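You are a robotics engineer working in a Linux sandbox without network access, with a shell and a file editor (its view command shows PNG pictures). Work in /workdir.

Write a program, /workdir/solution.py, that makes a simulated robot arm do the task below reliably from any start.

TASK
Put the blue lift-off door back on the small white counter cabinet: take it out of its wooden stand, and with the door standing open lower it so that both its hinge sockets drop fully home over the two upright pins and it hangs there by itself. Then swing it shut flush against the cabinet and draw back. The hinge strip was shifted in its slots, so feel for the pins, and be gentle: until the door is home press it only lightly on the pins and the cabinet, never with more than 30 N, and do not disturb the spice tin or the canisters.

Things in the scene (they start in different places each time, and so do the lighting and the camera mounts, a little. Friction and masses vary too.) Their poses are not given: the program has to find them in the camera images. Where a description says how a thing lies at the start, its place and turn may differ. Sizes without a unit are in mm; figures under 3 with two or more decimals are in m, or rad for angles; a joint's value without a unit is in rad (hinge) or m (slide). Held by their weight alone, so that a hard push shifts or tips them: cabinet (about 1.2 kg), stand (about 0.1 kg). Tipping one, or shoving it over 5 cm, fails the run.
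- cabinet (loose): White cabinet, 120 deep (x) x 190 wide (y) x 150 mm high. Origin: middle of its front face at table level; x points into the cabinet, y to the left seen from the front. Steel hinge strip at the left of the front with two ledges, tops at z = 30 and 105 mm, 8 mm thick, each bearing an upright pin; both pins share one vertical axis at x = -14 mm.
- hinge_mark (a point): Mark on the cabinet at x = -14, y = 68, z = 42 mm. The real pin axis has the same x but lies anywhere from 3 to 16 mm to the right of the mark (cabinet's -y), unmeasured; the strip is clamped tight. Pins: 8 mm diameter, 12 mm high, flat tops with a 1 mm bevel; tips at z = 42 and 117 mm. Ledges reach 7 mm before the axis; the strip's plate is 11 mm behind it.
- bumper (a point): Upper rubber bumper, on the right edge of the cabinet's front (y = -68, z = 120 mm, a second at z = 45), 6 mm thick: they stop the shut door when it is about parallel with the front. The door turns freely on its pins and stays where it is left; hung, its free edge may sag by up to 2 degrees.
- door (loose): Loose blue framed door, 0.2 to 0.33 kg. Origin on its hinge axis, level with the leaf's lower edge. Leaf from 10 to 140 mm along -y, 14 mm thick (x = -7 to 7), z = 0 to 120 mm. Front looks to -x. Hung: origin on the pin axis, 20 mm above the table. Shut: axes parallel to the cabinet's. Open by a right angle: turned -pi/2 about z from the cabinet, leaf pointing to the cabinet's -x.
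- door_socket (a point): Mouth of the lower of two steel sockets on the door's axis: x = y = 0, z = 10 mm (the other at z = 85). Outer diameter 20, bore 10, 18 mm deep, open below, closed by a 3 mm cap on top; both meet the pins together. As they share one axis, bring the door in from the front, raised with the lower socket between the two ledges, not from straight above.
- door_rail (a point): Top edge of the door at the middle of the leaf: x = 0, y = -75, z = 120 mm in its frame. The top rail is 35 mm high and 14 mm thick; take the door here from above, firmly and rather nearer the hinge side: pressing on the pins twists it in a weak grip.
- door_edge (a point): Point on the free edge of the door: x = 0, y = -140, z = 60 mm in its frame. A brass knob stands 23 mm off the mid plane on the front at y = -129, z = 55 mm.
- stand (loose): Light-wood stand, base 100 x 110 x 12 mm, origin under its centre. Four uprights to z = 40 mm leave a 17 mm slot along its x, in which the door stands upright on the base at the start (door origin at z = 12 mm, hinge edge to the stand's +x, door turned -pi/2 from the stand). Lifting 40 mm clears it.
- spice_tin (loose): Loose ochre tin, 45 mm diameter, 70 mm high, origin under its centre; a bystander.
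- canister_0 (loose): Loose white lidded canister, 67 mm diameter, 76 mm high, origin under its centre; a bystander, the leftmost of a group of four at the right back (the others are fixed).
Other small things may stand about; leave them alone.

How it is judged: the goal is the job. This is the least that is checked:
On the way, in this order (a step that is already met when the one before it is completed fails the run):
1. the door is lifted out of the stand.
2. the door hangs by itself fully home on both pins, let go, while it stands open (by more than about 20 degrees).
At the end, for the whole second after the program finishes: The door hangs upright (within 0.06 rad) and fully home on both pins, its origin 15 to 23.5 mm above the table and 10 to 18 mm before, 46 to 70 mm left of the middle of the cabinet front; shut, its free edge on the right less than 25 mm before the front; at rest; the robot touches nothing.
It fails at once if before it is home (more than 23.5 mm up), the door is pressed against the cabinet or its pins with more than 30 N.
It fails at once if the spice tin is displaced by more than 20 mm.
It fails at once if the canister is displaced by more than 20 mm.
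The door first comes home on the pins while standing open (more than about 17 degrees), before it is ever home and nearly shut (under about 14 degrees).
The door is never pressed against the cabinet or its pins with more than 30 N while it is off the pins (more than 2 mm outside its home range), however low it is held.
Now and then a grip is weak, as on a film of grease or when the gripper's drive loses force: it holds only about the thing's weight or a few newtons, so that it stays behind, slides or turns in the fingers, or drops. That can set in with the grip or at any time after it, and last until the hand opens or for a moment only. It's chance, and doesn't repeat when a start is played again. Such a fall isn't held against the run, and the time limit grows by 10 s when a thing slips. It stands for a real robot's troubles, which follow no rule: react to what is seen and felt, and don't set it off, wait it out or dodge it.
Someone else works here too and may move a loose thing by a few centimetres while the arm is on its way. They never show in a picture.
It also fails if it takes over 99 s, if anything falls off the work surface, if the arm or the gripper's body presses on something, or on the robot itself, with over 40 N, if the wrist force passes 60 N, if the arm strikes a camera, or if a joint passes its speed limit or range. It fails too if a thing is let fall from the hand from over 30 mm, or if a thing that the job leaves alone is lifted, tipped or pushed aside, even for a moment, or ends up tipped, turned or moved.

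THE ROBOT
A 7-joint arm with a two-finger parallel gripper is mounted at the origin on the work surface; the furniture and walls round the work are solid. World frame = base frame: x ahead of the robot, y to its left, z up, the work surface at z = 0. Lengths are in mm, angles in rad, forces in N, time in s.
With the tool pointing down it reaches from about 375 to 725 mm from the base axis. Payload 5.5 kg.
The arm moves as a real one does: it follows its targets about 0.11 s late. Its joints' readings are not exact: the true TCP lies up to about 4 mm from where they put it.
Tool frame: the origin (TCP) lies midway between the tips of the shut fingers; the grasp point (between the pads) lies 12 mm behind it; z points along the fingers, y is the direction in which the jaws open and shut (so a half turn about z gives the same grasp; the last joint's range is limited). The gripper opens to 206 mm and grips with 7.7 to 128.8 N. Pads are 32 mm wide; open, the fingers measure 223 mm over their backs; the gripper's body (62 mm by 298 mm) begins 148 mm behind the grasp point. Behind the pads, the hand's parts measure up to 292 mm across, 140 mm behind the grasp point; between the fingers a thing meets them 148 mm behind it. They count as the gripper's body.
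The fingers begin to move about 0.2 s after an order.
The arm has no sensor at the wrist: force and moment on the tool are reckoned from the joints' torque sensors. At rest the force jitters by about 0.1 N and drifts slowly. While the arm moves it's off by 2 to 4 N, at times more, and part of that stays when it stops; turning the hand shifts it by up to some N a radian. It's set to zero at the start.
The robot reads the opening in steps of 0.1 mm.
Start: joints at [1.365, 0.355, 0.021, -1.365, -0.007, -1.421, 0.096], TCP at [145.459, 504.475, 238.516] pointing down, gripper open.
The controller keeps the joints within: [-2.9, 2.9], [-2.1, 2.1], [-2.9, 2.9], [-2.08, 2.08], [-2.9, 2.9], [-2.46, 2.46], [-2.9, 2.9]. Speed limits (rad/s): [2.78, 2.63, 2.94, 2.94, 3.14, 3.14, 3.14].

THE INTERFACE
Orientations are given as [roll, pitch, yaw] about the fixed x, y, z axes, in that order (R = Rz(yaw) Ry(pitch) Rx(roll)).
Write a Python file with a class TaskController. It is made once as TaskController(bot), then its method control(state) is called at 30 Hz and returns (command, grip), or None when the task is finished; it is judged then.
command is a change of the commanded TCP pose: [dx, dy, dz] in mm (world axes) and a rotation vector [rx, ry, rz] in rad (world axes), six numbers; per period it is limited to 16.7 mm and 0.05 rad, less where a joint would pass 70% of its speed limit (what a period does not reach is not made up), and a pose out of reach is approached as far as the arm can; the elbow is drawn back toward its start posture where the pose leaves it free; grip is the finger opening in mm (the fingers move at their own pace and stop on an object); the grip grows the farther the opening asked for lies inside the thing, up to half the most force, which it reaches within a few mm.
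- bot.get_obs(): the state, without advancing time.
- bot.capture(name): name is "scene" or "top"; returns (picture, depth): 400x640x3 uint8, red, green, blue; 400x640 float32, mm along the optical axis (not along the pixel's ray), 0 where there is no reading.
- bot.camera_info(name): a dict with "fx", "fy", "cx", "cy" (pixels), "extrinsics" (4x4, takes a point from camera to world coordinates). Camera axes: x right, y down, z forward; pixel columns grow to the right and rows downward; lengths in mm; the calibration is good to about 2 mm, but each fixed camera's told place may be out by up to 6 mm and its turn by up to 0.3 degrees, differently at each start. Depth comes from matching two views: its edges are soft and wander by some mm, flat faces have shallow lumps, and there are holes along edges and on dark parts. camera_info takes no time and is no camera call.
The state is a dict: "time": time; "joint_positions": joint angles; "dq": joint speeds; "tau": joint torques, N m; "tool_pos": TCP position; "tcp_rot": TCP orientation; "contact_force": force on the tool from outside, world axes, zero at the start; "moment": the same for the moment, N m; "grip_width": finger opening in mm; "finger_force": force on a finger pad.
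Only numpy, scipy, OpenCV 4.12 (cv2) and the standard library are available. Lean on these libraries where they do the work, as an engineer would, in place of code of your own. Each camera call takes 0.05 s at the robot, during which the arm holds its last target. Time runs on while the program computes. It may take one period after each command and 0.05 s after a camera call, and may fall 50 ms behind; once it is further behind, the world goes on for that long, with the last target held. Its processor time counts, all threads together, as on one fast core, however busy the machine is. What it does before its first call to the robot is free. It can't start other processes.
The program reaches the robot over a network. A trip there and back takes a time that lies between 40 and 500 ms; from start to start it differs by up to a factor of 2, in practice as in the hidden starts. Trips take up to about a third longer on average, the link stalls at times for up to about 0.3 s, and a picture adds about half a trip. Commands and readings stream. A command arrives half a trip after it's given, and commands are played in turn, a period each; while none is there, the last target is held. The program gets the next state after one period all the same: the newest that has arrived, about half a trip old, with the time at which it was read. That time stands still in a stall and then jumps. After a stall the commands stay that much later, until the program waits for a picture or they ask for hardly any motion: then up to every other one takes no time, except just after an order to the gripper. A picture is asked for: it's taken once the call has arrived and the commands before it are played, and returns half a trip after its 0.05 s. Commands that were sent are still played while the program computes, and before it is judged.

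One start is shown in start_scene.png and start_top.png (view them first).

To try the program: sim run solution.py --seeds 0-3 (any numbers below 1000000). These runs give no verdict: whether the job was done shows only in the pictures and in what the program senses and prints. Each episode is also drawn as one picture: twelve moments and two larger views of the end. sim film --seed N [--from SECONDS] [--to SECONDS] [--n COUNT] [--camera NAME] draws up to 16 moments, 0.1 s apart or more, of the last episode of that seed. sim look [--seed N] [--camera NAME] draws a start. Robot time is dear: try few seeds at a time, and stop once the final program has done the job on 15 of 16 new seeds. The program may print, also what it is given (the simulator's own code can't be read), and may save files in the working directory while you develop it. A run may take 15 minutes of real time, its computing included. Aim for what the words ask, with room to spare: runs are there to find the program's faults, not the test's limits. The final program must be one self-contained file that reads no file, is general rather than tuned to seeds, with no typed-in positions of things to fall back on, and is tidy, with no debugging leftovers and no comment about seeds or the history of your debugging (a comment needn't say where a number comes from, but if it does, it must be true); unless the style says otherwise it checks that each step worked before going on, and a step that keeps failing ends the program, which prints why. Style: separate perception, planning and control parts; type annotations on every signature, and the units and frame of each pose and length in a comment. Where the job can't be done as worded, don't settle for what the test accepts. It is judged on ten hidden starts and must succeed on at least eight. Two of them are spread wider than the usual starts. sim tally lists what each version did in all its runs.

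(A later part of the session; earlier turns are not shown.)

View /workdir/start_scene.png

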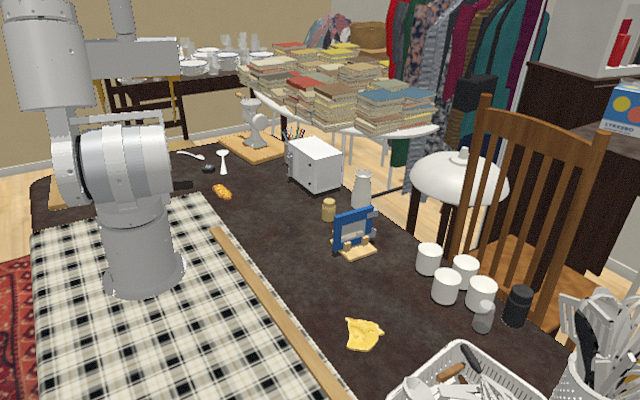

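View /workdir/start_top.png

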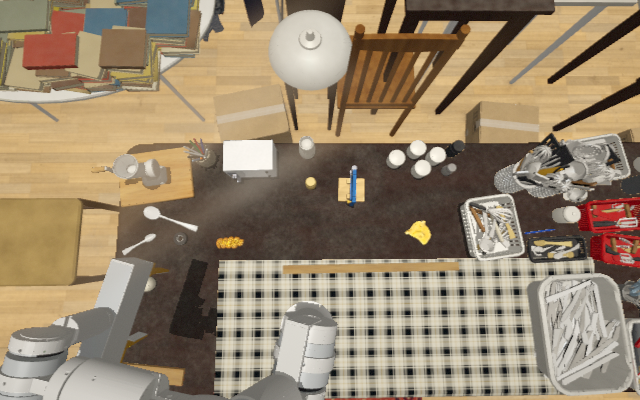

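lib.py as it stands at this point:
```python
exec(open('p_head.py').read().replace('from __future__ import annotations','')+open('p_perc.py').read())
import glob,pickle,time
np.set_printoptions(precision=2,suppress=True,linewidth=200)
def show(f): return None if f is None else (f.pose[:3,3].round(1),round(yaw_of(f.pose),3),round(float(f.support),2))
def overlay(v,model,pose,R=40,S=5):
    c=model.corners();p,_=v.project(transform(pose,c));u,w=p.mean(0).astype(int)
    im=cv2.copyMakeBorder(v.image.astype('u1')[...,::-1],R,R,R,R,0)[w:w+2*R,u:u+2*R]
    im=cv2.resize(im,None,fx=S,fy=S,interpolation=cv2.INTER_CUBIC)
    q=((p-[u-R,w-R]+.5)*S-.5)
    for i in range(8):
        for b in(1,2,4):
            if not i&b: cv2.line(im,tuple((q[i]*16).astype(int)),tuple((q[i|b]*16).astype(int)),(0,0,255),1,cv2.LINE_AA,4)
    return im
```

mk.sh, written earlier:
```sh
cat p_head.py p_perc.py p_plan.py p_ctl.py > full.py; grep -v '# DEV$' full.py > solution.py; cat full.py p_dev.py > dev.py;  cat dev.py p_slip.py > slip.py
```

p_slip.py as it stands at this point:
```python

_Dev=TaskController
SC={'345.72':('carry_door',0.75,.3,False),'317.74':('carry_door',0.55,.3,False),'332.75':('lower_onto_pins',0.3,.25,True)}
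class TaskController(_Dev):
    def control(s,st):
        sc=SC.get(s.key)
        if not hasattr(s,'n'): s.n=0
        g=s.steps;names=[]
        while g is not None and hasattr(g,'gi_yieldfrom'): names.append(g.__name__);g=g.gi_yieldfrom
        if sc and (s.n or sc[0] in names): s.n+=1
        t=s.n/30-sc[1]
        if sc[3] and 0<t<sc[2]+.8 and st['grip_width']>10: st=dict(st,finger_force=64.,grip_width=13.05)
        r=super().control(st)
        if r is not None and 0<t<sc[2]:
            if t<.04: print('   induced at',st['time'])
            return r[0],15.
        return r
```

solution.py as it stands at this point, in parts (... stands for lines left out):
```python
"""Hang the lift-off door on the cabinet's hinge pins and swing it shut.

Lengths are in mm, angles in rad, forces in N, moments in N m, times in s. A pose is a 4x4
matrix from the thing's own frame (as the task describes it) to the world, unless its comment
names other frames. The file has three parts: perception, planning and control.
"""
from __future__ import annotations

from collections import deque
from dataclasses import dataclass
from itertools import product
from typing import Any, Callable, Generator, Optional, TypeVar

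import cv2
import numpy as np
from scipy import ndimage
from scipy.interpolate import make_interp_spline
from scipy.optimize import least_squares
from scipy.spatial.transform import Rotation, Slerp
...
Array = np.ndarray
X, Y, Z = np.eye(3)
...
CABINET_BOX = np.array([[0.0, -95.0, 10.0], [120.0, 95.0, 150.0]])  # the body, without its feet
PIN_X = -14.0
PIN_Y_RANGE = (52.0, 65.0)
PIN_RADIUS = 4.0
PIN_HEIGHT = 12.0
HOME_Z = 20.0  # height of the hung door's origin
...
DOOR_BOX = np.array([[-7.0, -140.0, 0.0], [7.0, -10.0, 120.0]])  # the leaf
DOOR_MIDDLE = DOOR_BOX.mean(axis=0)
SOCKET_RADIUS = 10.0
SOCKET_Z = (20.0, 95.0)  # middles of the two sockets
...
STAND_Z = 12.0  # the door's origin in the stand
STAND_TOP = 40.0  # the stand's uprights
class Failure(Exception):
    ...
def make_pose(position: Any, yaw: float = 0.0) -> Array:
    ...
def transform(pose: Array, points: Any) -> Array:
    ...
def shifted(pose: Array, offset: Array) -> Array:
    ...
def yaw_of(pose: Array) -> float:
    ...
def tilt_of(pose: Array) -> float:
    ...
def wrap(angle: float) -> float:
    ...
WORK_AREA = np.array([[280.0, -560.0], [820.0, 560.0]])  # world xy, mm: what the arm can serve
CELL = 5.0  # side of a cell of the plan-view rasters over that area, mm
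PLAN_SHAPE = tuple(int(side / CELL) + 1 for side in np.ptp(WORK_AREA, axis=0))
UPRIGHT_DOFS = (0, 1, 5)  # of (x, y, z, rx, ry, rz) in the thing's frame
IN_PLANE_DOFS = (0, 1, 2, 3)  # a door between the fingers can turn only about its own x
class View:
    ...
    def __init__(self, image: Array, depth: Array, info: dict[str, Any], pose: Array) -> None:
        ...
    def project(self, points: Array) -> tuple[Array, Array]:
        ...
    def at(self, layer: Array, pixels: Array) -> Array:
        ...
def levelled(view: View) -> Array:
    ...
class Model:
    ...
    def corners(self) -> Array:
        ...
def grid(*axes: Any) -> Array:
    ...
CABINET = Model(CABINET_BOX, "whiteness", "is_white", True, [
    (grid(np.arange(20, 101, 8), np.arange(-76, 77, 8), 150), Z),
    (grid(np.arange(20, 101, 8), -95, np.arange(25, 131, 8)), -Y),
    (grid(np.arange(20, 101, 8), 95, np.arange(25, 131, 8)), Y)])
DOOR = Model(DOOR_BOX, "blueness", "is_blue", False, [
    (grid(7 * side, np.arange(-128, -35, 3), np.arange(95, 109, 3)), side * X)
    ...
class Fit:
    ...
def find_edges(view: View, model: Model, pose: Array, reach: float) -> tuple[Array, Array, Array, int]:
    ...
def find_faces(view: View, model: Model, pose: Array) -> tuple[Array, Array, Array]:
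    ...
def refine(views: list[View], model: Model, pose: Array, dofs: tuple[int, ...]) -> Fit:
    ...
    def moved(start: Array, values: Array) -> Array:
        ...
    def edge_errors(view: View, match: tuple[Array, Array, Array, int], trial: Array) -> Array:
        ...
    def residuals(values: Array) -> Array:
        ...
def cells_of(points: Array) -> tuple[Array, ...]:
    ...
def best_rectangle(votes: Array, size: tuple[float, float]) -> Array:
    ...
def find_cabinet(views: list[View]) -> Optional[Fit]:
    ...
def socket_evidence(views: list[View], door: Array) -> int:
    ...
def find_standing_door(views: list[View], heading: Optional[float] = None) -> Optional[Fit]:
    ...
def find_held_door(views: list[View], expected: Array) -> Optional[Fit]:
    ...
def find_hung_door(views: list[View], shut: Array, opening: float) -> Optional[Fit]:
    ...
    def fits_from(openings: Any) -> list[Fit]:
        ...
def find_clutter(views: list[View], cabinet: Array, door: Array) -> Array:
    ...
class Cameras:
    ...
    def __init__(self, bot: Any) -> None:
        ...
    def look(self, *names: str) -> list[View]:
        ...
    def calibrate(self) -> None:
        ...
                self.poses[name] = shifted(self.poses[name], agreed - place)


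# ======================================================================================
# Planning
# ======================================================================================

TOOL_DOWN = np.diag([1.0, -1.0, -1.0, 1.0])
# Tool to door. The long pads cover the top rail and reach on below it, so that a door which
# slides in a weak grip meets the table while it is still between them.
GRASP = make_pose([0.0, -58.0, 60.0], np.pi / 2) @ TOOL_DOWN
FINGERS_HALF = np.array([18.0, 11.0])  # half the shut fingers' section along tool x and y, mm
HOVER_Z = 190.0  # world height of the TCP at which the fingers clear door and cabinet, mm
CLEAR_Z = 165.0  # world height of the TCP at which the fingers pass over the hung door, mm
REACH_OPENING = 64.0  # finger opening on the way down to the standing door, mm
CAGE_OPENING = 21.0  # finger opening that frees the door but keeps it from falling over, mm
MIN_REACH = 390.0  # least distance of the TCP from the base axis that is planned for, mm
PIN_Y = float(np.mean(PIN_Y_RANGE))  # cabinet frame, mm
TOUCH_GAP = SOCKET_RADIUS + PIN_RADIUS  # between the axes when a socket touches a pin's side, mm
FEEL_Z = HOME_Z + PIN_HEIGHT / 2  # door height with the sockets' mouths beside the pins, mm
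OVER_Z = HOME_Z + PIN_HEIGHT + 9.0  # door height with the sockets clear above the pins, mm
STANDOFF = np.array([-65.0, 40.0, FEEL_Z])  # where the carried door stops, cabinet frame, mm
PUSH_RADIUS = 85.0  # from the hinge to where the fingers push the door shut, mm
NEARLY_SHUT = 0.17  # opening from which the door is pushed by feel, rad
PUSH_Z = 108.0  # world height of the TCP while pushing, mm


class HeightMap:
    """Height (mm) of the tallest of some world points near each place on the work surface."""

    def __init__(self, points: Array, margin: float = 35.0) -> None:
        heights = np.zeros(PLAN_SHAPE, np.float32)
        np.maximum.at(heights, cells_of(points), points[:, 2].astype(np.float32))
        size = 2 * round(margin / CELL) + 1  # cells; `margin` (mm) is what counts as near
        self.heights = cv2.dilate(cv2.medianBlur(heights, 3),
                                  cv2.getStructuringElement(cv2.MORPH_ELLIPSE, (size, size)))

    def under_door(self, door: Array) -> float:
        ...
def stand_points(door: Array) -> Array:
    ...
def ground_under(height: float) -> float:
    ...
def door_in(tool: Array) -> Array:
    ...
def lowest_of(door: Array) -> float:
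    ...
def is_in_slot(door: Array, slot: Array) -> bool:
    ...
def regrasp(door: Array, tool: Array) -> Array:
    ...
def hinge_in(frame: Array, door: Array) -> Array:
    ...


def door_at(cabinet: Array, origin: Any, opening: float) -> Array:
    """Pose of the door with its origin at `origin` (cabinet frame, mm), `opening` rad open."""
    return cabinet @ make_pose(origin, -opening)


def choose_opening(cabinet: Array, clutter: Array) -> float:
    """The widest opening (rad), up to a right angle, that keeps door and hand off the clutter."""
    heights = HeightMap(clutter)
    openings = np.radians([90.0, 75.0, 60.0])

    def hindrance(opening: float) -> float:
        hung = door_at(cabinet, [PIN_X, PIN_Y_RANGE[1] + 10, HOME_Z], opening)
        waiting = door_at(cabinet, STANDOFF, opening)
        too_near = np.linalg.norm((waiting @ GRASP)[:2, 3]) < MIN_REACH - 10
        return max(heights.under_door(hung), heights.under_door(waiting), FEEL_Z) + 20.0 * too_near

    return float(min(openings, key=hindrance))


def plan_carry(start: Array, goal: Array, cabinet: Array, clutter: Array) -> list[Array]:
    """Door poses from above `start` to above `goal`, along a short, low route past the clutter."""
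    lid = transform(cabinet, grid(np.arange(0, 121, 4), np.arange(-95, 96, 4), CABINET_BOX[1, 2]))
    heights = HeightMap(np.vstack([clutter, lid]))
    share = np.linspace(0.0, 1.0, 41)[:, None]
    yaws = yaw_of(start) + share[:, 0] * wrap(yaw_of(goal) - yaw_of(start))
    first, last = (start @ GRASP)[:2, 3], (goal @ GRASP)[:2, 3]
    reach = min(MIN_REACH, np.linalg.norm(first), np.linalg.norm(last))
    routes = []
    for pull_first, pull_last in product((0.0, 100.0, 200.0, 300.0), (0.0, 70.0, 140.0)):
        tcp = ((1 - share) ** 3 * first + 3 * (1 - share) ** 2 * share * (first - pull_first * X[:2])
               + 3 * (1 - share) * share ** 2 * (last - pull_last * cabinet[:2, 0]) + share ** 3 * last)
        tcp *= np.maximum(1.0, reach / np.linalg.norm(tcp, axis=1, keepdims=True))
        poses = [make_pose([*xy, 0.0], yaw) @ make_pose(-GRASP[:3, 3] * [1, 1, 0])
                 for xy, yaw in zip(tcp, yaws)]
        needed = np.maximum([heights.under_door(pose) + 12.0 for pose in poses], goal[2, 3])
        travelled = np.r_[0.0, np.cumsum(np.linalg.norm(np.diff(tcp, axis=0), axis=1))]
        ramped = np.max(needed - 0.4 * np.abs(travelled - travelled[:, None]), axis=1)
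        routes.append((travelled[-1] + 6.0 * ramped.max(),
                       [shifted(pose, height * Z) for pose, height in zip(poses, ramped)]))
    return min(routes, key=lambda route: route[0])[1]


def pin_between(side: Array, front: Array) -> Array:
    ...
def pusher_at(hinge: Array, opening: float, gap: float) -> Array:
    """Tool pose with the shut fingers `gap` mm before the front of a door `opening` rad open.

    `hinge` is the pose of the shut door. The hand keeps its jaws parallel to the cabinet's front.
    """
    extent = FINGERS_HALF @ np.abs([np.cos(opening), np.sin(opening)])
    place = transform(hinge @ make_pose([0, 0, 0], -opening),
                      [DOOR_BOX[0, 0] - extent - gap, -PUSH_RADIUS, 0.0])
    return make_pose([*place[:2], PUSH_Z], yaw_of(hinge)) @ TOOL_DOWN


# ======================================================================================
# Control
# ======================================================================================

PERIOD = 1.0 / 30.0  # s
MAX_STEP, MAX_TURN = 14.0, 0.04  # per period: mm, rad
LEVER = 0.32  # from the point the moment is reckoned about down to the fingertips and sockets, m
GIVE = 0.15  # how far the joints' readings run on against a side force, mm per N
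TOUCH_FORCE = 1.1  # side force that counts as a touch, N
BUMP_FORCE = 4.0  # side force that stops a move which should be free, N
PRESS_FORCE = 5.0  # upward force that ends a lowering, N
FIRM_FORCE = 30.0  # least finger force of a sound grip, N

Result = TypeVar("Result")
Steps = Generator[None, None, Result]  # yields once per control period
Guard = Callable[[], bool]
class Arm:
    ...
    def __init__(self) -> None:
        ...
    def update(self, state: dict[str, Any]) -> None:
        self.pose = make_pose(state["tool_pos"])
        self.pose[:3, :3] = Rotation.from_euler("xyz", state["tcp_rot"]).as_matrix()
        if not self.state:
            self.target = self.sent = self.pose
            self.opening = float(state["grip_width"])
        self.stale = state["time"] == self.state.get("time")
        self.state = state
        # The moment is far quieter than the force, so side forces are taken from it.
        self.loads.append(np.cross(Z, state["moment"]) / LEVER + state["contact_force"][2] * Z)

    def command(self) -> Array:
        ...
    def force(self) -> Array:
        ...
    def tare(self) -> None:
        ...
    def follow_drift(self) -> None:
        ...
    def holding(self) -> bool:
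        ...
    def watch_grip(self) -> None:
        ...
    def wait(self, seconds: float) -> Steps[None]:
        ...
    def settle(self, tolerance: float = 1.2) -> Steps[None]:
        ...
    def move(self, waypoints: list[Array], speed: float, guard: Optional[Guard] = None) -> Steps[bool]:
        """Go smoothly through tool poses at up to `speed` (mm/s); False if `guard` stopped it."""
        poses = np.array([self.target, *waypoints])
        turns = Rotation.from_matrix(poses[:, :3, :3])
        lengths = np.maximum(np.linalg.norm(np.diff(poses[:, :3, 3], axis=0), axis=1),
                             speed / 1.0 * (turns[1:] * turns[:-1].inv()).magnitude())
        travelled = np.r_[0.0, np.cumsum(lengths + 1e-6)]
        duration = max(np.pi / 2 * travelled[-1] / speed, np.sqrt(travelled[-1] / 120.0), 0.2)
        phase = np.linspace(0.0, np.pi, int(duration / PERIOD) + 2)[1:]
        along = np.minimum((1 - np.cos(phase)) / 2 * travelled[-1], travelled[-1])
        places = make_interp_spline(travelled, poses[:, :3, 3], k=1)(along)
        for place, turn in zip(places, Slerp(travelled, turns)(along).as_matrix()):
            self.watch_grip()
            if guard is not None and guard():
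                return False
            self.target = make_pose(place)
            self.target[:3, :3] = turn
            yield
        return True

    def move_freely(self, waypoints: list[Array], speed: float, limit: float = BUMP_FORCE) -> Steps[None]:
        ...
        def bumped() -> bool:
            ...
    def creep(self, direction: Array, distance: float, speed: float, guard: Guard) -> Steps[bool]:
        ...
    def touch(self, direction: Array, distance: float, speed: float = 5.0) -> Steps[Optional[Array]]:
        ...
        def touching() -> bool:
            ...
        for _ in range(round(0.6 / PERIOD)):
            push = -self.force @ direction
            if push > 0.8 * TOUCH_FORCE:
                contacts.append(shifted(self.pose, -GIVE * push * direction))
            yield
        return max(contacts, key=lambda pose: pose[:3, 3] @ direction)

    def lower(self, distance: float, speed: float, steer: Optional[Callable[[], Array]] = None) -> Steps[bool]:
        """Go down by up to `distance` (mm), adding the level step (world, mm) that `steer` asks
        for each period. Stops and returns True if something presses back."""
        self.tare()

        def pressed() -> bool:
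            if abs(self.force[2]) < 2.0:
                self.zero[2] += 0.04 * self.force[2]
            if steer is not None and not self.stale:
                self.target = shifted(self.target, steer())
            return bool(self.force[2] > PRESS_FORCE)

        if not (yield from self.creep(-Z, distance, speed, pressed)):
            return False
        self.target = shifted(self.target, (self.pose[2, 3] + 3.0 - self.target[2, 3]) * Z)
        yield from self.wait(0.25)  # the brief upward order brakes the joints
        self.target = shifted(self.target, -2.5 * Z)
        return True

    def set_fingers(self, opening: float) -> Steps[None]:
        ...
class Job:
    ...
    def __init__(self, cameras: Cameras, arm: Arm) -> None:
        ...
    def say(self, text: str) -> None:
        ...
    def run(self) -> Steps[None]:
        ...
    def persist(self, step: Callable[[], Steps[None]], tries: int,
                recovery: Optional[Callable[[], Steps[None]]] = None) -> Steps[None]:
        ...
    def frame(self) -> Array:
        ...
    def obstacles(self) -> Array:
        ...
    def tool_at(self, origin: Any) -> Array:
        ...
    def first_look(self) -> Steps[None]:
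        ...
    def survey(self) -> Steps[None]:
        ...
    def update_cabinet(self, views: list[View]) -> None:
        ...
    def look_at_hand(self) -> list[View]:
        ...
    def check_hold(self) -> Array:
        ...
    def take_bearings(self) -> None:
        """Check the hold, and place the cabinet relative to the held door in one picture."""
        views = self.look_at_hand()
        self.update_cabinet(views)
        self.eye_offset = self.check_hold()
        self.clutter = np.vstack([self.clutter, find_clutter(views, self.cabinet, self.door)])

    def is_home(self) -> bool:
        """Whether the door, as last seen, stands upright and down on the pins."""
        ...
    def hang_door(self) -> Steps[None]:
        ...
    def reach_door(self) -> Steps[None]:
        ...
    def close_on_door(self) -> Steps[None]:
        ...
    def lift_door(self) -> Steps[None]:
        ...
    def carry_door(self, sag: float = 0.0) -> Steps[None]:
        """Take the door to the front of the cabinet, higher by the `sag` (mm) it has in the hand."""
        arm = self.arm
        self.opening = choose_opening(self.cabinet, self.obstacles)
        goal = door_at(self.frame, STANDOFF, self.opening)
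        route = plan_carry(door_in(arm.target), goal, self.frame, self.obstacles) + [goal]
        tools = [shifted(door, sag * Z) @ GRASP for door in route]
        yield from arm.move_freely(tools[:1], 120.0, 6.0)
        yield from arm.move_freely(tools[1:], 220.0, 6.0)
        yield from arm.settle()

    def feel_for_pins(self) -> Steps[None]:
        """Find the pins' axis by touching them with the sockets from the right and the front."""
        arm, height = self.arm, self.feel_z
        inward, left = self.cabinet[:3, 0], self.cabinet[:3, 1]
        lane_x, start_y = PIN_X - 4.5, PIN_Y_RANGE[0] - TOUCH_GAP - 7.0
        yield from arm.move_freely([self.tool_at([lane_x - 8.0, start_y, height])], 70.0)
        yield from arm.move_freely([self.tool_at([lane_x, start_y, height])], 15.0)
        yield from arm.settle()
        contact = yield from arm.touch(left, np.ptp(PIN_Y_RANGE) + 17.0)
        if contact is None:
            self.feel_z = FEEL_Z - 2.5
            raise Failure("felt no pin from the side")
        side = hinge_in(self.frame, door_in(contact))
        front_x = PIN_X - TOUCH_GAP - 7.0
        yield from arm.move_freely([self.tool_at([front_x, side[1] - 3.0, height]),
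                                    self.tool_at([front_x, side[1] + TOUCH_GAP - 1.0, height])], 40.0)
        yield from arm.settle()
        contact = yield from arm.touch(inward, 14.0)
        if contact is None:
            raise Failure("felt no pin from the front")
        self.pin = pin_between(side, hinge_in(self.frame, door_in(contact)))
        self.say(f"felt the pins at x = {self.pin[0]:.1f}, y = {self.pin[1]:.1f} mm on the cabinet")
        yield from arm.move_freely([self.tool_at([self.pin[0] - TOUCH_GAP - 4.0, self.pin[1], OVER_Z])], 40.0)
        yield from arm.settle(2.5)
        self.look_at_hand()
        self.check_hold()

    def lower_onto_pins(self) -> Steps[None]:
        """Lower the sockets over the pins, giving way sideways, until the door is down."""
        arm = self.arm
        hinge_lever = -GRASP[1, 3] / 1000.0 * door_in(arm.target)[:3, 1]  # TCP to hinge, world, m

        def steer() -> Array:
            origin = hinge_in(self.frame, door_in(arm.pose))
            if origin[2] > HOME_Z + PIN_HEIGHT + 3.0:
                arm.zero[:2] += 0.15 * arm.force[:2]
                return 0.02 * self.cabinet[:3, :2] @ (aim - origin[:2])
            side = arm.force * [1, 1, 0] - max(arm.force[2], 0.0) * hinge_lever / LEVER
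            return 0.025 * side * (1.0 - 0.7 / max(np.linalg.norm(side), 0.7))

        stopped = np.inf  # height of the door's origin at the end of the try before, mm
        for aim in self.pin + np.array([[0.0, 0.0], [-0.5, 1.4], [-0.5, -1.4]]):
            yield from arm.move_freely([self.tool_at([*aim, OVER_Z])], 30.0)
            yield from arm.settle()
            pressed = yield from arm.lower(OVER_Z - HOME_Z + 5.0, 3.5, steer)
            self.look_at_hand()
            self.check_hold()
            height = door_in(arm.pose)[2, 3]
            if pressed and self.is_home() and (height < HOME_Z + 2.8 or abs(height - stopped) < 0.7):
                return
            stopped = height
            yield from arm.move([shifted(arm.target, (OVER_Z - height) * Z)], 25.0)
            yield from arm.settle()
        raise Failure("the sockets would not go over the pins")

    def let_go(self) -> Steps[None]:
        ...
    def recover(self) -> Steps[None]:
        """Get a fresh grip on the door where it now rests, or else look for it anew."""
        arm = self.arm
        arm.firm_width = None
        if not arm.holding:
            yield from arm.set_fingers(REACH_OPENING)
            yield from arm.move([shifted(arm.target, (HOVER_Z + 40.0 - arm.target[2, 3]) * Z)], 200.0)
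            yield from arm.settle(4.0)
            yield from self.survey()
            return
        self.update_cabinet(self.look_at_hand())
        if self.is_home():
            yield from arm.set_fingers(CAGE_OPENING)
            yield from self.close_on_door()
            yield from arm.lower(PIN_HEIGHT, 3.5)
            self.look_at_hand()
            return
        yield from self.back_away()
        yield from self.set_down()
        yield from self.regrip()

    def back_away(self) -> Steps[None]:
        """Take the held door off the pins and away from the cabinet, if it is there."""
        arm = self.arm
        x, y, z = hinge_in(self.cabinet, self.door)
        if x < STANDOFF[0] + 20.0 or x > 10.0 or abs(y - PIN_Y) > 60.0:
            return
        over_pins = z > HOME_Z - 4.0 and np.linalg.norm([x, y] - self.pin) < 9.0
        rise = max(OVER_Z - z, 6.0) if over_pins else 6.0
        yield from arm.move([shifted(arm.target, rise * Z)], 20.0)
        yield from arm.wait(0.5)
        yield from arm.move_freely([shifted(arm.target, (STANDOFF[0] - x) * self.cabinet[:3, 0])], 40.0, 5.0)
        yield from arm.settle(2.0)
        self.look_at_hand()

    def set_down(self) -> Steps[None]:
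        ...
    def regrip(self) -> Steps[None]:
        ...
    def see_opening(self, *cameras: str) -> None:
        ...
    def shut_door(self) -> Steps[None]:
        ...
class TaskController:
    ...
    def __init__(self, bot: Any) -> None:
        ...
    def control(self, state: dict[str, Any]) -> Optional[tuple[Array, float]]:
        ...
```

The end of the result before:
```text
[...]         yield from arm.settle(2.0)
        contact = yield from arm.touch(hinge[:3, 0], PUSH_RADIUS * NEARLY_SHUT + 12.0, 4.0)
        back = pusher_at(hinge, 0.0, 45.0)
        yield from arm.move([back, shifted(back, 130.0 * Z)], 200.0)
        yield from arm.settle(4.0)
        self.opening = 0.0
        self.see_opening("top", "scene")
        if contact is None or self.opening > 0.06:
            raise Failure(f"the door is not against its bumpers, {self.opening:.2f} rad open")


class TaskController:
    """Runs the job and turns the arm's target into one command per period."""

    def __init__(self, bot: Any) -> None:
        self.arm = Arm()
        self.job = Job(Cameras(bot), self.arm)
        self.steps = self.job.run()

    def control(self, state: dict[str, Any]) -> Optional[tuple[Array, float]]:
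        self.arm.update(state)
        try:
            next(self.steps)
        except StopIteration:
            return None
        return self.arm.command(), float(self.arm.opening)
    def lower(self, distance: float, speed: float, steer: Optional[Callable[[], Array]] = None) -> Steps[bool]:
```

```bash
cd /workdir; python3 - <<'E'
from lib import *
for f in sorted(glob.glob('data/run_*')):
    log,pics,cab=pickle.load(open(f,'rb'))
    P=np.array([l[2]['tool_pos'] for l in log]);Q=np.array([l[2]['joint_positions'] for l in log]);r=np.hypot(P[:,0],P[:,1]);i=r.argmin();j=r.argmax()
    print(f[9:15],'cab',cab[:2,3].round(),round(yaw_of(cab),2),'rmin',r[i].round(),P[i,2].round(),Q[i],'rmax',r[j].round(),P[j,2].round(),Q[j,3].round(2),'|q|max',abs(Q).max(0))
E
```

```text
317.74 cab [464. -72.] 0.12 rmin 339.0 86.0 [ 0.33  0.22 -0.37 -2.05  0.1  -0.89 -0.21] rmax 611.0 75.0 -1.36 |q|max [1.36 0.68 0.37 2.05 0.13 1.42 0.36]
319.01 cab [439. 166.] 0.13 rmin 345.0 87.0 [ 0.45  0.19 -0.22 -2.07  0.05 -0.89  0.25] rmax 572.0 113.0 -1.44 |q|max [1.36 0.61 0.5  2.07 0.2  1.42 0.61]
320.14 cab [ 509. -277.] -0.1 rmin 441.0 87.0 [-0.19  0.35 -0.12 -1.84  0.05 -0.95 -0.14] rmax 632.0 109.0 -1.26 |q|max [1.36 0.68 0.22 1.84 0.12 1.52 1.16]
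321.06 cab [547. 137.] -0.21 rmin 383.0 216.0 [ 0.91  0.16 -0.38 -1.71  0.06 -1.28  0.05] rmax 591.0 75.0 -1.42 |q|max [1.36 0.64 0.44 1.92 0.18 1.42 0.78]
324.73 cab [ 630. -238.] -0.15 rmin 488.0 86.0 [ 0.25  0.44 -0.14 -1.7   0.07 -1.    0.11] rmax 643.0 108.0 -1.21 |q|max [1.36 0.67 0.2  1.7  0.1  1.51 0.57]
327.92 cab [626. 199.] -0.01 rmin 346.0 215.0 [ 0.91  0.08 -0.43 -1.79  0.04 -1.27 -0.04] rmax 609.0 163.0 -1.25 |q|max [1.36 0.63 0.52 1.79 0.2  1.46 0.68]
329.81 cab [511. 281.] -0.18 rmin 401.0 87.0 [ 0.49  0.26 -0.07 -1.97  0.02 -0.92  0.47] rmax 596.0 114.0 -1.37 |q|max [1.36 0.65 0.36 1.97 0.15 1.42 1.03]
332.75 cab [506. 122.] -0.16 rmin 377.0 219.0 [ 0.91  0.14 -0.36 -1.73  0.05 -1.28 -0.2 ] rmax 647.0 75.0 -1.23 |q|max [1.36 0.73 0.43 2.01 0.17 1.48 0.73]
343.53 cab [ 596. -194.] 0.2 rmin 438.0 87.0 [ 0.15  0.36 -0.18 -1.83  0.08 -0.96 -0.37] rmax 662.0 114.0 -1.14 |q|max [1.36 0.75 0.19 1.83 0.09 1.5  0.57]
343.76 cab [621. 190.] -0.25 rmin 379.0 214.0 [ 0.89  0.14 -0.36 -1.73  0.06 -1.27 -0.25] rmax 628.0 162.0 -1.19 |q|max [1.36 0.66 0.42 1.73 0.15 1.42 0.82]
344.85 cab [ 432. -179.] -0.09 rmin 332.0 86.0 [ 0.16  0.23 -0.43 -2.05  0.12 -0.88 -0.22] rmax 559.0 85.0 -1.51 |q|max [1.36 0.58 0.43 2.05 0.16 1.42 0.57]
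345.06 cab [ 615. -162.] 0.06 rmin 455.0 87.0 [ 0.14  0.36 -0.05 -1.82  0.02 -0.97  0.3 ] rmax 664.0 85.0 -1.16 |q|max [1.36 0.77 0.26 1.82 0.13 1.51 0.82]
345.72 cab [548. 136.] -0.19 rmin 385.0 218.0 [ 0.9   0.15 -0.34 -1.71  0.06 -1.28 -0.23] rmax 618.0 75.0 -1.33 |q|max [1.36 0.68 0.41 1.94 0.16 1.43 0.75]
```

```bash
cd /workdir; python3 - <<'E'
from lib import *
D=[]
for f in sorted(glob.glob('data/run_*')):
    log,pics,cab=pickle.load(open(f,'rb'))
    for l in log[::10]: D.append(np.r_[l[2]['tool_pos'],Rotation.from_euler('xyz',l[2]['tcp_rot']).as_matrix()[:,2],l[2]['joint_positions']])
D=np.array(D);P,Zt,Q=D[:,:3],D[:,3:6],D[:,6:]
def fk(p,Q,s):
    R=Rotation.identity(len(Q));x=np.zeros((len(Q),3))
    for k in range(7):
        x=x+R.apply(p[3*k:3*k+3]);R=R*Rotation.from_rotvec(np.outer(Q[:,k]*s[k],Y if k%2 else Z))
    return x+R.apply(p[21:24]),R.apply(Z)
best=None
for s in product((1,-1),repeat=7):
    e=np.abs(fk(np.zeros(24),Q,s)[1]-Zt).mean()
    if e<.02:
        r=least_squares(lambda p:np.r_[(fk(p,Q[::3],s)[0]-P[::3]).ravel(),1e-3*p],np.zeros(24))
        print(s,round(e,4),np.abs(r.fun).max().round(2),r.x.reshape(8,3).round(0).tolist())
        if best is None or r.cost<best[0]: best=(r.cost,s,r.x)
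_,s,p=best;lim=np.array([2.9,2.1,2.9,2.08,2.9,2.46,2.9])
for z in(72,86,108,190):
  for lean in(0,.06,.12):
    ok=[]
    for r_ in range(240,860,10):
        f=lambda q:np.r_[fk(p,q[None],s)[0][0]-[r_,0,z],300*(fk(p,q[None],s)[1][0]-[-np.sin(lean),0,-np.cos(lean)]),5*(q[2]+.2)]
        if np.abs(least_squares(f,[0,.4,-.2,-1.6,0,-1,0],bounds=(-lim+.02,lim-.02),max_nfev=25).fun[:6]).max()<.3: ok.append(r_)
    print(z,lean,min(ok),max(ok))
E
```

```text
(1, 1, 1, -1, 1, -1, 1) 0.0 0.23 [[-0.0, 0.0, 166.0], [0.0, 50.0, 166.0], [-0.0, 50.0, 229.0], [0.0, -41.0, 229.0], [-0.0, -41.0, 183.0], [0.0, -32.0, 183.0], [0.0, -32.0, 235.0], [-0.0, -0.0, 235.0]]
(1, 1, 1, -1, 1, -1, -1) 0.0 0.23 [[-0.0, -0.0, 166.0], [0.0, 50.0, 166.0], [-0.0, 50.0, 229.0], [0.0, -41.0, 229.0], [-0.0, -41.0, 183.0], [0.0, -32.0, 183.0], [0.0, -32.0, 235.0], [0.0, 0.0, 235.0]]
(1, 1, -1, -1, -1, -1, 1) 0.0012 34.46 [[-2.0, 4.0, 148.0], [-70.0, -154.0, 148.0], [713.0, -155.0, 222.0], [-711.0, 91.0, 228.0], [10.0, 94.0, 182.0], [-30.0, 42.0, 181.0], [-66.0, 36.0, 219.0], [-4.0, -4.0, 224.0]]
(1, 1, -1, -1, -1, -1, -1) 0.0012 34.98 [[-1.0, 3.0, 151.0], [-72.0, -153.0, 147.0], [715.0, -154.0, 224.0], [-712.0, 93.0, 224.0], [12.0, 92.0, 182.0], [-30.0, 41.0, 181.0], [-73.0, 28.0, 219.0], [2.0, 3.0, 222.0]]
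(1, -1, 1, 1, 1, 1, 1) 0.0042 43.08 [[0.0, -3.0, -27.0], [881.0, 48.0, -37.0], [-906.0, 70.0, -152.0], [556.0, 93.0, -147.0], [-7.0, 94.0, 121.0], [233.0, -172.0, 122.0], [-144.0, -176.0, -250.0], [0.0, -1.0, -250.0]]
(1, -1, 1, 1, 1, 1, -1) 0.0042 43.08 [[-0.0, -4.0, -28.0], [881.0, 62.0, -37.0], [-907.0, 56.0, -147.0], [557.0, 92.0, -152.0], [-8.0, 95.0, 118.0], [234.0, -175.0, 125.0], [-144.0, -174.0, -250.0], [-0.0, 0.0, -250.0]]
(1, -1, -1, 1, -1, 1, 1) 0.0041 50.31 [[1.0, 3.0, -13.0], [807.0, -165.0, -13.0], [-195.0, -160.0, -147.0], [-153.0, -41.0, -144.0], [2.0, -44.0, 118.0], [204.0, 185.0, 128.0], [-212.0, 182.0, -232.0], [-3.0, -6.0, -242.0]]
(1, -1, -1, 1, -1, 1, -1) 0.0041 50.94 [[1.0, 3.0, -13.0], [807.0, -166.0, -13.0], [-192.0, -157.0, -147.0], [-156.0, -84.0, -144.0], [6.0, -1.0, 117.0], [201.0, 185.0, 129.0], [-216.0, 169.0, -234.0], [1.0, 6.0, -238.0]]
(-1, 1, 1, -1, 1, -1, 1) 0.0014 271.09 [[742.0, 250.0, 54.0], [-801.0, -325.0, 54.0], [211.0, -243.0, 95.0], [-138.0, 14.0, 216.0], [32.0, -61.0, 125.0], [-115.0, 125.0, 198.0], [-162.0, 135.0, 93.0], [206.0, 70.0, 79.0]]
(-1, 1, 1, -1, 1, -1, -1) 0.0014 225.62 [[751.0, 285.0, 120.0], [-806.0, -331.0, 120.0], [286.0, -340.0, 189.0], [-235.0, -49.0, 168.0], [192.0, -7.0, 153.0], [-245.0, 283.0, 184.0], [185.0, 289.0, 137.0], [-166.0, -191.0, 186.0]]
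(-1, 1, -1, -1, -1, -1, 1) 0.001 299.57 [[743.0, 220.0, 60.0], [-724.0, 16.0, 60.0], [640.0, -153.0, 163.0], [-555.0, 1.0, 126.0], [151.0, 98.0, 118.0], [-266.0, -122.0, 191.0], [-67.0, -152.0, 102.0], [187.0, 55.0, 91.0]]
(-1, 1, -1, -1, -1, -1, -1) 0.001 228.44 [[739.0, 274.0, 147.0], [-723.0, -54.0, 147.0], [568.0, -69.0, 187.0], [-499.0, -39.0, 133.0], [101.0, 139.0, 169.0], [-177.0, -15.0, 158.0], [250.0, -106.0, 183.0], [-160.0, -189.0, 178.0]]
(-1, -1, 1, 1, 1, 1, 1) 0.0038 273.28 [[744.0, 250.0, 82.0], [78.0, -242.0, 82.0], [-696.0, -309.0, -12.0], [419.0, 100.0, -141.0], [26.0, 122.0, 152.0], [115.0, -27.0, 135.0], [-305.0, 2.0, -139.0], [205.0, 67.0, -65.0]]
(-1, -1, 1, 1, 1, 1, -1) 0.0038 231.13 [[753.0, 286.0, 39.0], [72.0, -341.0, -10.0], [-622.0, -314.0, -117.0], [323.0, 43.0, -81.0], [183.0, 171.0, 131.0], [-11.0, 128.0, 141.0], [40.0, 154.0, -169.0], [-165.0, -189.0, -185.0]]
(-1, -1, -1, 1, -1, 1, 1) 0.0032 296.75 [[743.0, 224.0, 74.0], [157.0, 75.0, 74.0], [-267.0, -231.0, -103.0], [2.0, -104.0, -27.0], [143.0, -66.0, 115.0], [-32.0, -43.0, 185.0], [-211.0, 54.0, -177.0], [187.0, 55.0, -48.0]]
(-1, -1, -1, 1, -1, 1, -1) 0.0032 226.72 [[739.0, 277.0, -12.0], [158.0, -39.0, -12.0], [-338.0, -102.0, -173.0], [57.0, -137.0, 11.0], [94.0, -33.0, 132.0], [56.0, -1.0, 149.0], [106.0, 165.0, -198.0], [-159.0, -188.0, -194.0]]
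72 0 280 790
72 0.06 330 770
72 0.12 240 740
86 0 270 790
86 0.06 310 760
86 0.12 250 740
108 0 250 780
108 0.06 310 760
108 0.12 240 730
190 0 240 750
190 0.06 260 730
190 0.12 250 700
```

```bash
cd /workdir; python3 - <<'E'
def R(a,b):
    global s
    assert a in s,a
    s=s.replace(a,b)
def B(a,b,new):
    global s
    i=s.index(a);j=s.index(b,i);s=s[:i]+new+s[j:]
s=open('p_plan.py').read()
B('TOOL_DOWN =','FINGERS_HALF','''TOOL_DOWN = np.diag([1.0, -1.0, -1.0, 1.0])  # pose of a tool that points straight down
# Tool to door. The long pads cover the top rail and reach on below it, so that a door which
# slides in a weak grip meets the table while it is still between them. The hand leans a little
# toward the hinge, which keeps the elbow off its stop when the cabinet stands near the robot.
GRASP = make_pose([0.0, -61.0, 60.0], np.pi / 2) @ TOOL_DOWN
GRASP[:3, :3] = Rotation.from_rotvec(-0.07 * X).as_matrix() @ GRASP[:3, :3]
''')
B('MIN_REACH =','PIN_Y =','''LANE_REACH = 380.0  # distance from the base axis that the TCP keeps while carrying, if it can, mm
MIN_REACH = 315.0  # least distance of the leaning hand's TCP from the base axis, mm
CLEARANCE = 45.0  # level distance kept between the carried door's mid plane and other things, mm
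''')
R("STANDOFF = np.array([-65.0, 40.0, FEEL_Z])","STANDOFF = np.array([-72.0, 40.0, FEEL_Z])")
R("margin: float = 35.0","margin: float")
B('def choose_opening','    share = np.linspace','''def choose_opening(cabinet: Array, clutter: Array) -> float:
    """The widest opening (rad), up to a right angle, that keeps the door off the clutter."""
    heights = HeightMap(clutter, 30.0)
    origins = (STANDOFF, [PIN_X, PIN_Y_RANGE[1] + 10.0, HOME_Z])

    def hindrance(opening: float) -> float:
        return max(HOME_Z, *(heights.under_door(door_at(cabinet, origin, opening)) for origin in origins))

    return float(min(np.radians([90.0, 75.0, 60.0]), key=hindrance))


def waiting_pose(cabinet: Array, opening: float) -> Array:
    """Pose of the door at the end of the carry: at STANDOFF, or nearer the cabinet if out of reach."""
    reach = np.linalg.norm((door_at(cabinet, STANDOFF, opening) @ GRASP)[:2, 3])
    return door_at(cabinet, STANDOFF + np.clip(MIN_REACH - reach, 0.0, 17.0) * X, opening)


def plan_carry(start: Array, goal: Array, cabinet: Array, clutter: Array) -> list[Array]:
    """Door poses from above `start` to above `goal`, along a short, low route past the clutter."""
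    front = hinge_in(cabinet, goal)[0] + CLEARANCE + 2 * CELL  # makes room for the hinge's ledges
    lid = grid(np.arange(front, CABINET_BOX[1, 0], 3), np.arange(*CABINET_BOX[:, 1], 3), CABINET_BOX[1, 2])
    heights = HeightMap(np.vstack([clutter, transform(cabinet, lid)]), CLEARANCE)
''')
R("min(MIN_REACH, np.linalg","min(LANE_REACH, np.linalg")
R('''    for pull_first, pull_last in product((0.0, 100.0, 200.0, 300.0), (0.0, 70.0, 140.0)):
''','''    for pull_first, pull_last in product((0.0, 100.0, 200.0, 300.0), (0.0, 70.0, 140.0)):
        # A cubic Bezier curve whose inner control points are pulled toward the robot (mm).
''')
open('p_plan.py','w').write(s)
s=open('p_ctl.py').read()
R("goal = door_at(self.frame, STANDOFF, self.opening)","goal = waiting_pose(self.frame, self.opening)")
R('''        if x < STANDOFF[0] + 20.0 or''','''        waiting_x = hinge_in(self.cabinet, waiting_pose(self.cabinet, self.opening))[0]
        if x < waiting_x + 4.0 or''')
R("(STANDOFF[0] - x) * self","(waiting_x - x) * self")
R('''        hinge_lever = -GRASP[1, 3] / 1000.0 * door_in(arm.target)[:3, 1]  # TCP to hinge, world, m
''','''        wrist = transform(arm.target, -LEVER * Z)
        hinge_lever = (door_in(arm.target)[:3, 3] - wrist) * [1, 1, 0]  # world, mm
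''')
R("LEVER = 0.32  # from the point the moment is reckoned about down to the fingertips and sockets, m","""TURN_RATE = 1.0  # rad/s
ACCELERATION = 600.0  # mm/s^2
LEVER = 320.0  # from the point the moment is reckoned about to the fingertips and sockets, mm""")
R('np.cross(Z, state["moment"]) / LEVER + state["contact_force"][2] * Z)','1000.0 * np.cross(Z, state["moment"]) / LEVER + state["contact_force"][2] * Z)')
R("speed / 1.0 *","speed / TURN_RATE *")
R("max(np.pi / 2 * travelled[-1] / speed, np.sqrt(travelled[-1] / 120.0), 0.2)","max(np.pi / 2 * travelled[-1] / speed,\n                       np.pi * np.sqrt(travelled[-1] / (2 * ACCELERATION)), 0.2)")
R('''            self.check_hold()
            height = door_in(arm.pose)[2, 3]
            if pressed and self.is_home() and (''','''            self.check_hold()
            if not pressed:
                raise Failure("felt no ledge under the sockets")
            height = door_in(arm.pose)[2, 3]
            if self.is_home() and (''')
R("    def lower(self, distance: float, speed: float, steer: Optional[Callable[[], Array]] = None) -> Steps[bool]:","    def lower(self, distance: float, speed: float,\n              steer: Optional[Callable[[], Array]] = None) -> Steps[bool]:")
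R('"""Go down by up to `distance` (mm), adding the level step (world, mm) that `steer` asks\n        for each period.','"""Go down by up to `distance` (mm) at `speed` (mm/s), adding the level step (world, mm) that\n        `steer` asks for each period.')
R('''        def steer() -> Array:
''','''        def steer() -> Array:
            """Level step (world, mm): toward the aim above the pins, with the side force on them."""
''')
R("(HOVER_Z + 40.0 - arm","(HOVER_Z + 10.0 - arm")
open('p_ctl.py','w').write(s)
E
sh mk.sh; awk 'length>110' solution.py; python3 -c "
exec(open('solution.py').read().replace('from __future__ import annotations',''));print(GRASP.round(3))"
sed -i "s/^SC=.*/SC={'345.72':('carry_door',0.75,.3,False)}/; s/if sc\[3\]/if sc and sc[3]/; s/t=s.n\/30-sc\[1\]/t=s.n\/30-sc[1] if sc else -1/" p_slip.py; sh mk.sh;  sim run slip.py --seeds 4,7,13
```

```text
[[  0.      1.      0.      0.   ]
 [  0.998  -0.     -0.07  -61.   ]
 [ -0.07    0.     -0.998  60.   ]
 [  0.      0.      0.      1.   ]]
seed 4: ran (59.06 s, 1.57 s of it while the program computed)
  peaks (forces smoothed over 0.04 s; joint_speed as a share of its limit): {'wrist_N': 11.24, 'joint_speed': 0.3}
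  printed:
    key 345.72
     10.9 s: hold off [-1.1 -0.5  1. ] turn 0.002 w 13.05
     10.9 s: opening 1.57 route z [52, 52, 52, 33, 26, 26, 26, 26, 26, 26, 26]
       induced at 12.0917
     12.4 s: hang_door, try 1: the grip gave way (opening 13.8 mm, 0 N)
     13.4 s: settled [ 587.9 -166.3   22.3] tilt 0.117
     15.0 s: settled [ 590.1 -165.9   11.6] tilt 0.004
     19.1 s: hold off [-2.6 -1.5  1.5] turn 0.010 w 13.05
     19.1 s: opening 1.57 route z [52, 52, 39, 25, 25, 25, 25, 25, 25, 25, 25]
     23.6 s: hold off [ 1.5  0.1 -0. ] turn 0.011 w 13.05
     32.6 s: felt the pins at x = -13.2, y = 52.1 mm on the cabinet
     33.5 s: hold off [ 1.6 -1.6  0.5] turn 0.011 w 13.05
     42.3 s: lowered True [-12.5  51.7  20.1] seen [-12.7  52.7  21.4] 0.015
     42.3 s: hold off [ 1.5 -0.9 -0.3] turn 0.013 w 13.05
     43.1 s: loose [-13.2  53.8  21.2] 0.034
     43.1 s: the door hangs on the pins
     45.2 s: seen [-14.4  56.2  20. ] opening 1.504 sup 0.93
     54.9 s: shut [-0.2 -6.1 -0.4]
     56.7 s: seen [-12.8  51.9  20. ] opening 0.007 sup 0.88
     56.7 s: done: the door hangs on its pins, shut
seed 7: ran (51.3 s, 1.31 s of it while the program computed)
  peaks (forces smoothed over 0.04 s; joint_speed as a share of its limit): {'wrist_N': 13.79, 'joint_speed': 0.21}
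  printed:
    key 344.85
      8.6 s: hold off [ 1.   2.3 -0.1] turn 0.012 w 13.05
      8.6 s: opening 1.57 route z [52, 52, 52, 67, 89, 114, 139, 162, 162, 156, 151]
     13.9 s: hold off [-1.1  0.3  2.3] turn 0.000 w 13.05
     24.6 s: felt the pins at x = -12.5, y = 60.6 mm on the cabinet
     25.4 s: hold off [-0.1  1.   1.6] turn 0.004 w 13.05
     33.4 s: lowered True [-12.3  60.2  20.5] seen [-13.5  58.5  19.5] 0.001
     33.4 s: hold off [0.3 1.9 1. ] turn 0.000 w 13.05
     34.1 s: loose [-13.3  58.4  20.1] 0.033
     34.1 s: the door hangs on the pins
     36.1 s: seen [-15.3  58.2  20. ] opening 1.521 sup 0.92
     46.9 s: shut [ 1.8 -6.1 -0.4]
     48.8 s: seen [-13.6  55.5  20. ] opening 0.010 sup 0.91
     48.8 s: done: the door hangs on its pins, shut
seed 13: ran (49.87 s, 1.05 s of it while the program computed)
  peaks (forces smoothed over 0.04 s; joint_speed as a share of its limit): {'wrist_N': 9.06, 'joint_speed': 0.23}; upsets: ['cabinet was moved 32 mm at 10.6 s']
  printed:
    key 343.90
      8.6 s: hold off [ 0.3 -2.9  1.1] turn 0.016 w 13.05
      8.6 s: opening 1.57 route z [52, 52, 52, 47, 26, 26, 26, 26, 26, 26, 26]
     12.9 s: hold off [-0.1 -0.9 -0.4] turn 0.002 w 13.05
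     24.3 s: felt the pins at x = -13.5, y = 59.3 mm on the cabinet
     25.2 s: hold off [ 0.2 -0.7  0.1] turn 0.007 w 13.05
     33.2 s: lowered True [-13.1  59.7  20.4] seen [-12.8  59.8  20.3] 0.005
     33.2 s: hold off [-0.3 -1.   0.4] turn 0.003 w 13.05
     34.0 s: loose [-13.4  59.8  20.4] 0.029
     34.0 s: the door hangs on the pins
     35.9 s: seen [-15.7  58.8  20. ] opening 1.533 sup 0.92
     46.0 s: shut [-0.1 -6.1 -0.4]
     47.7 s: seen [-13.4  56.5  20. ] opening 0.017 sup 0.91
     47.7 s: done: the door hangs on its pins, shut
seed 4 drawn, picture: /workdir/pics/film_36_4.png
seed 7 drawn, picture: /workdir/pics/film_36_7.png
seed 13 drawn, picture: /workdir/pics/film_36_13.png
3 run
```

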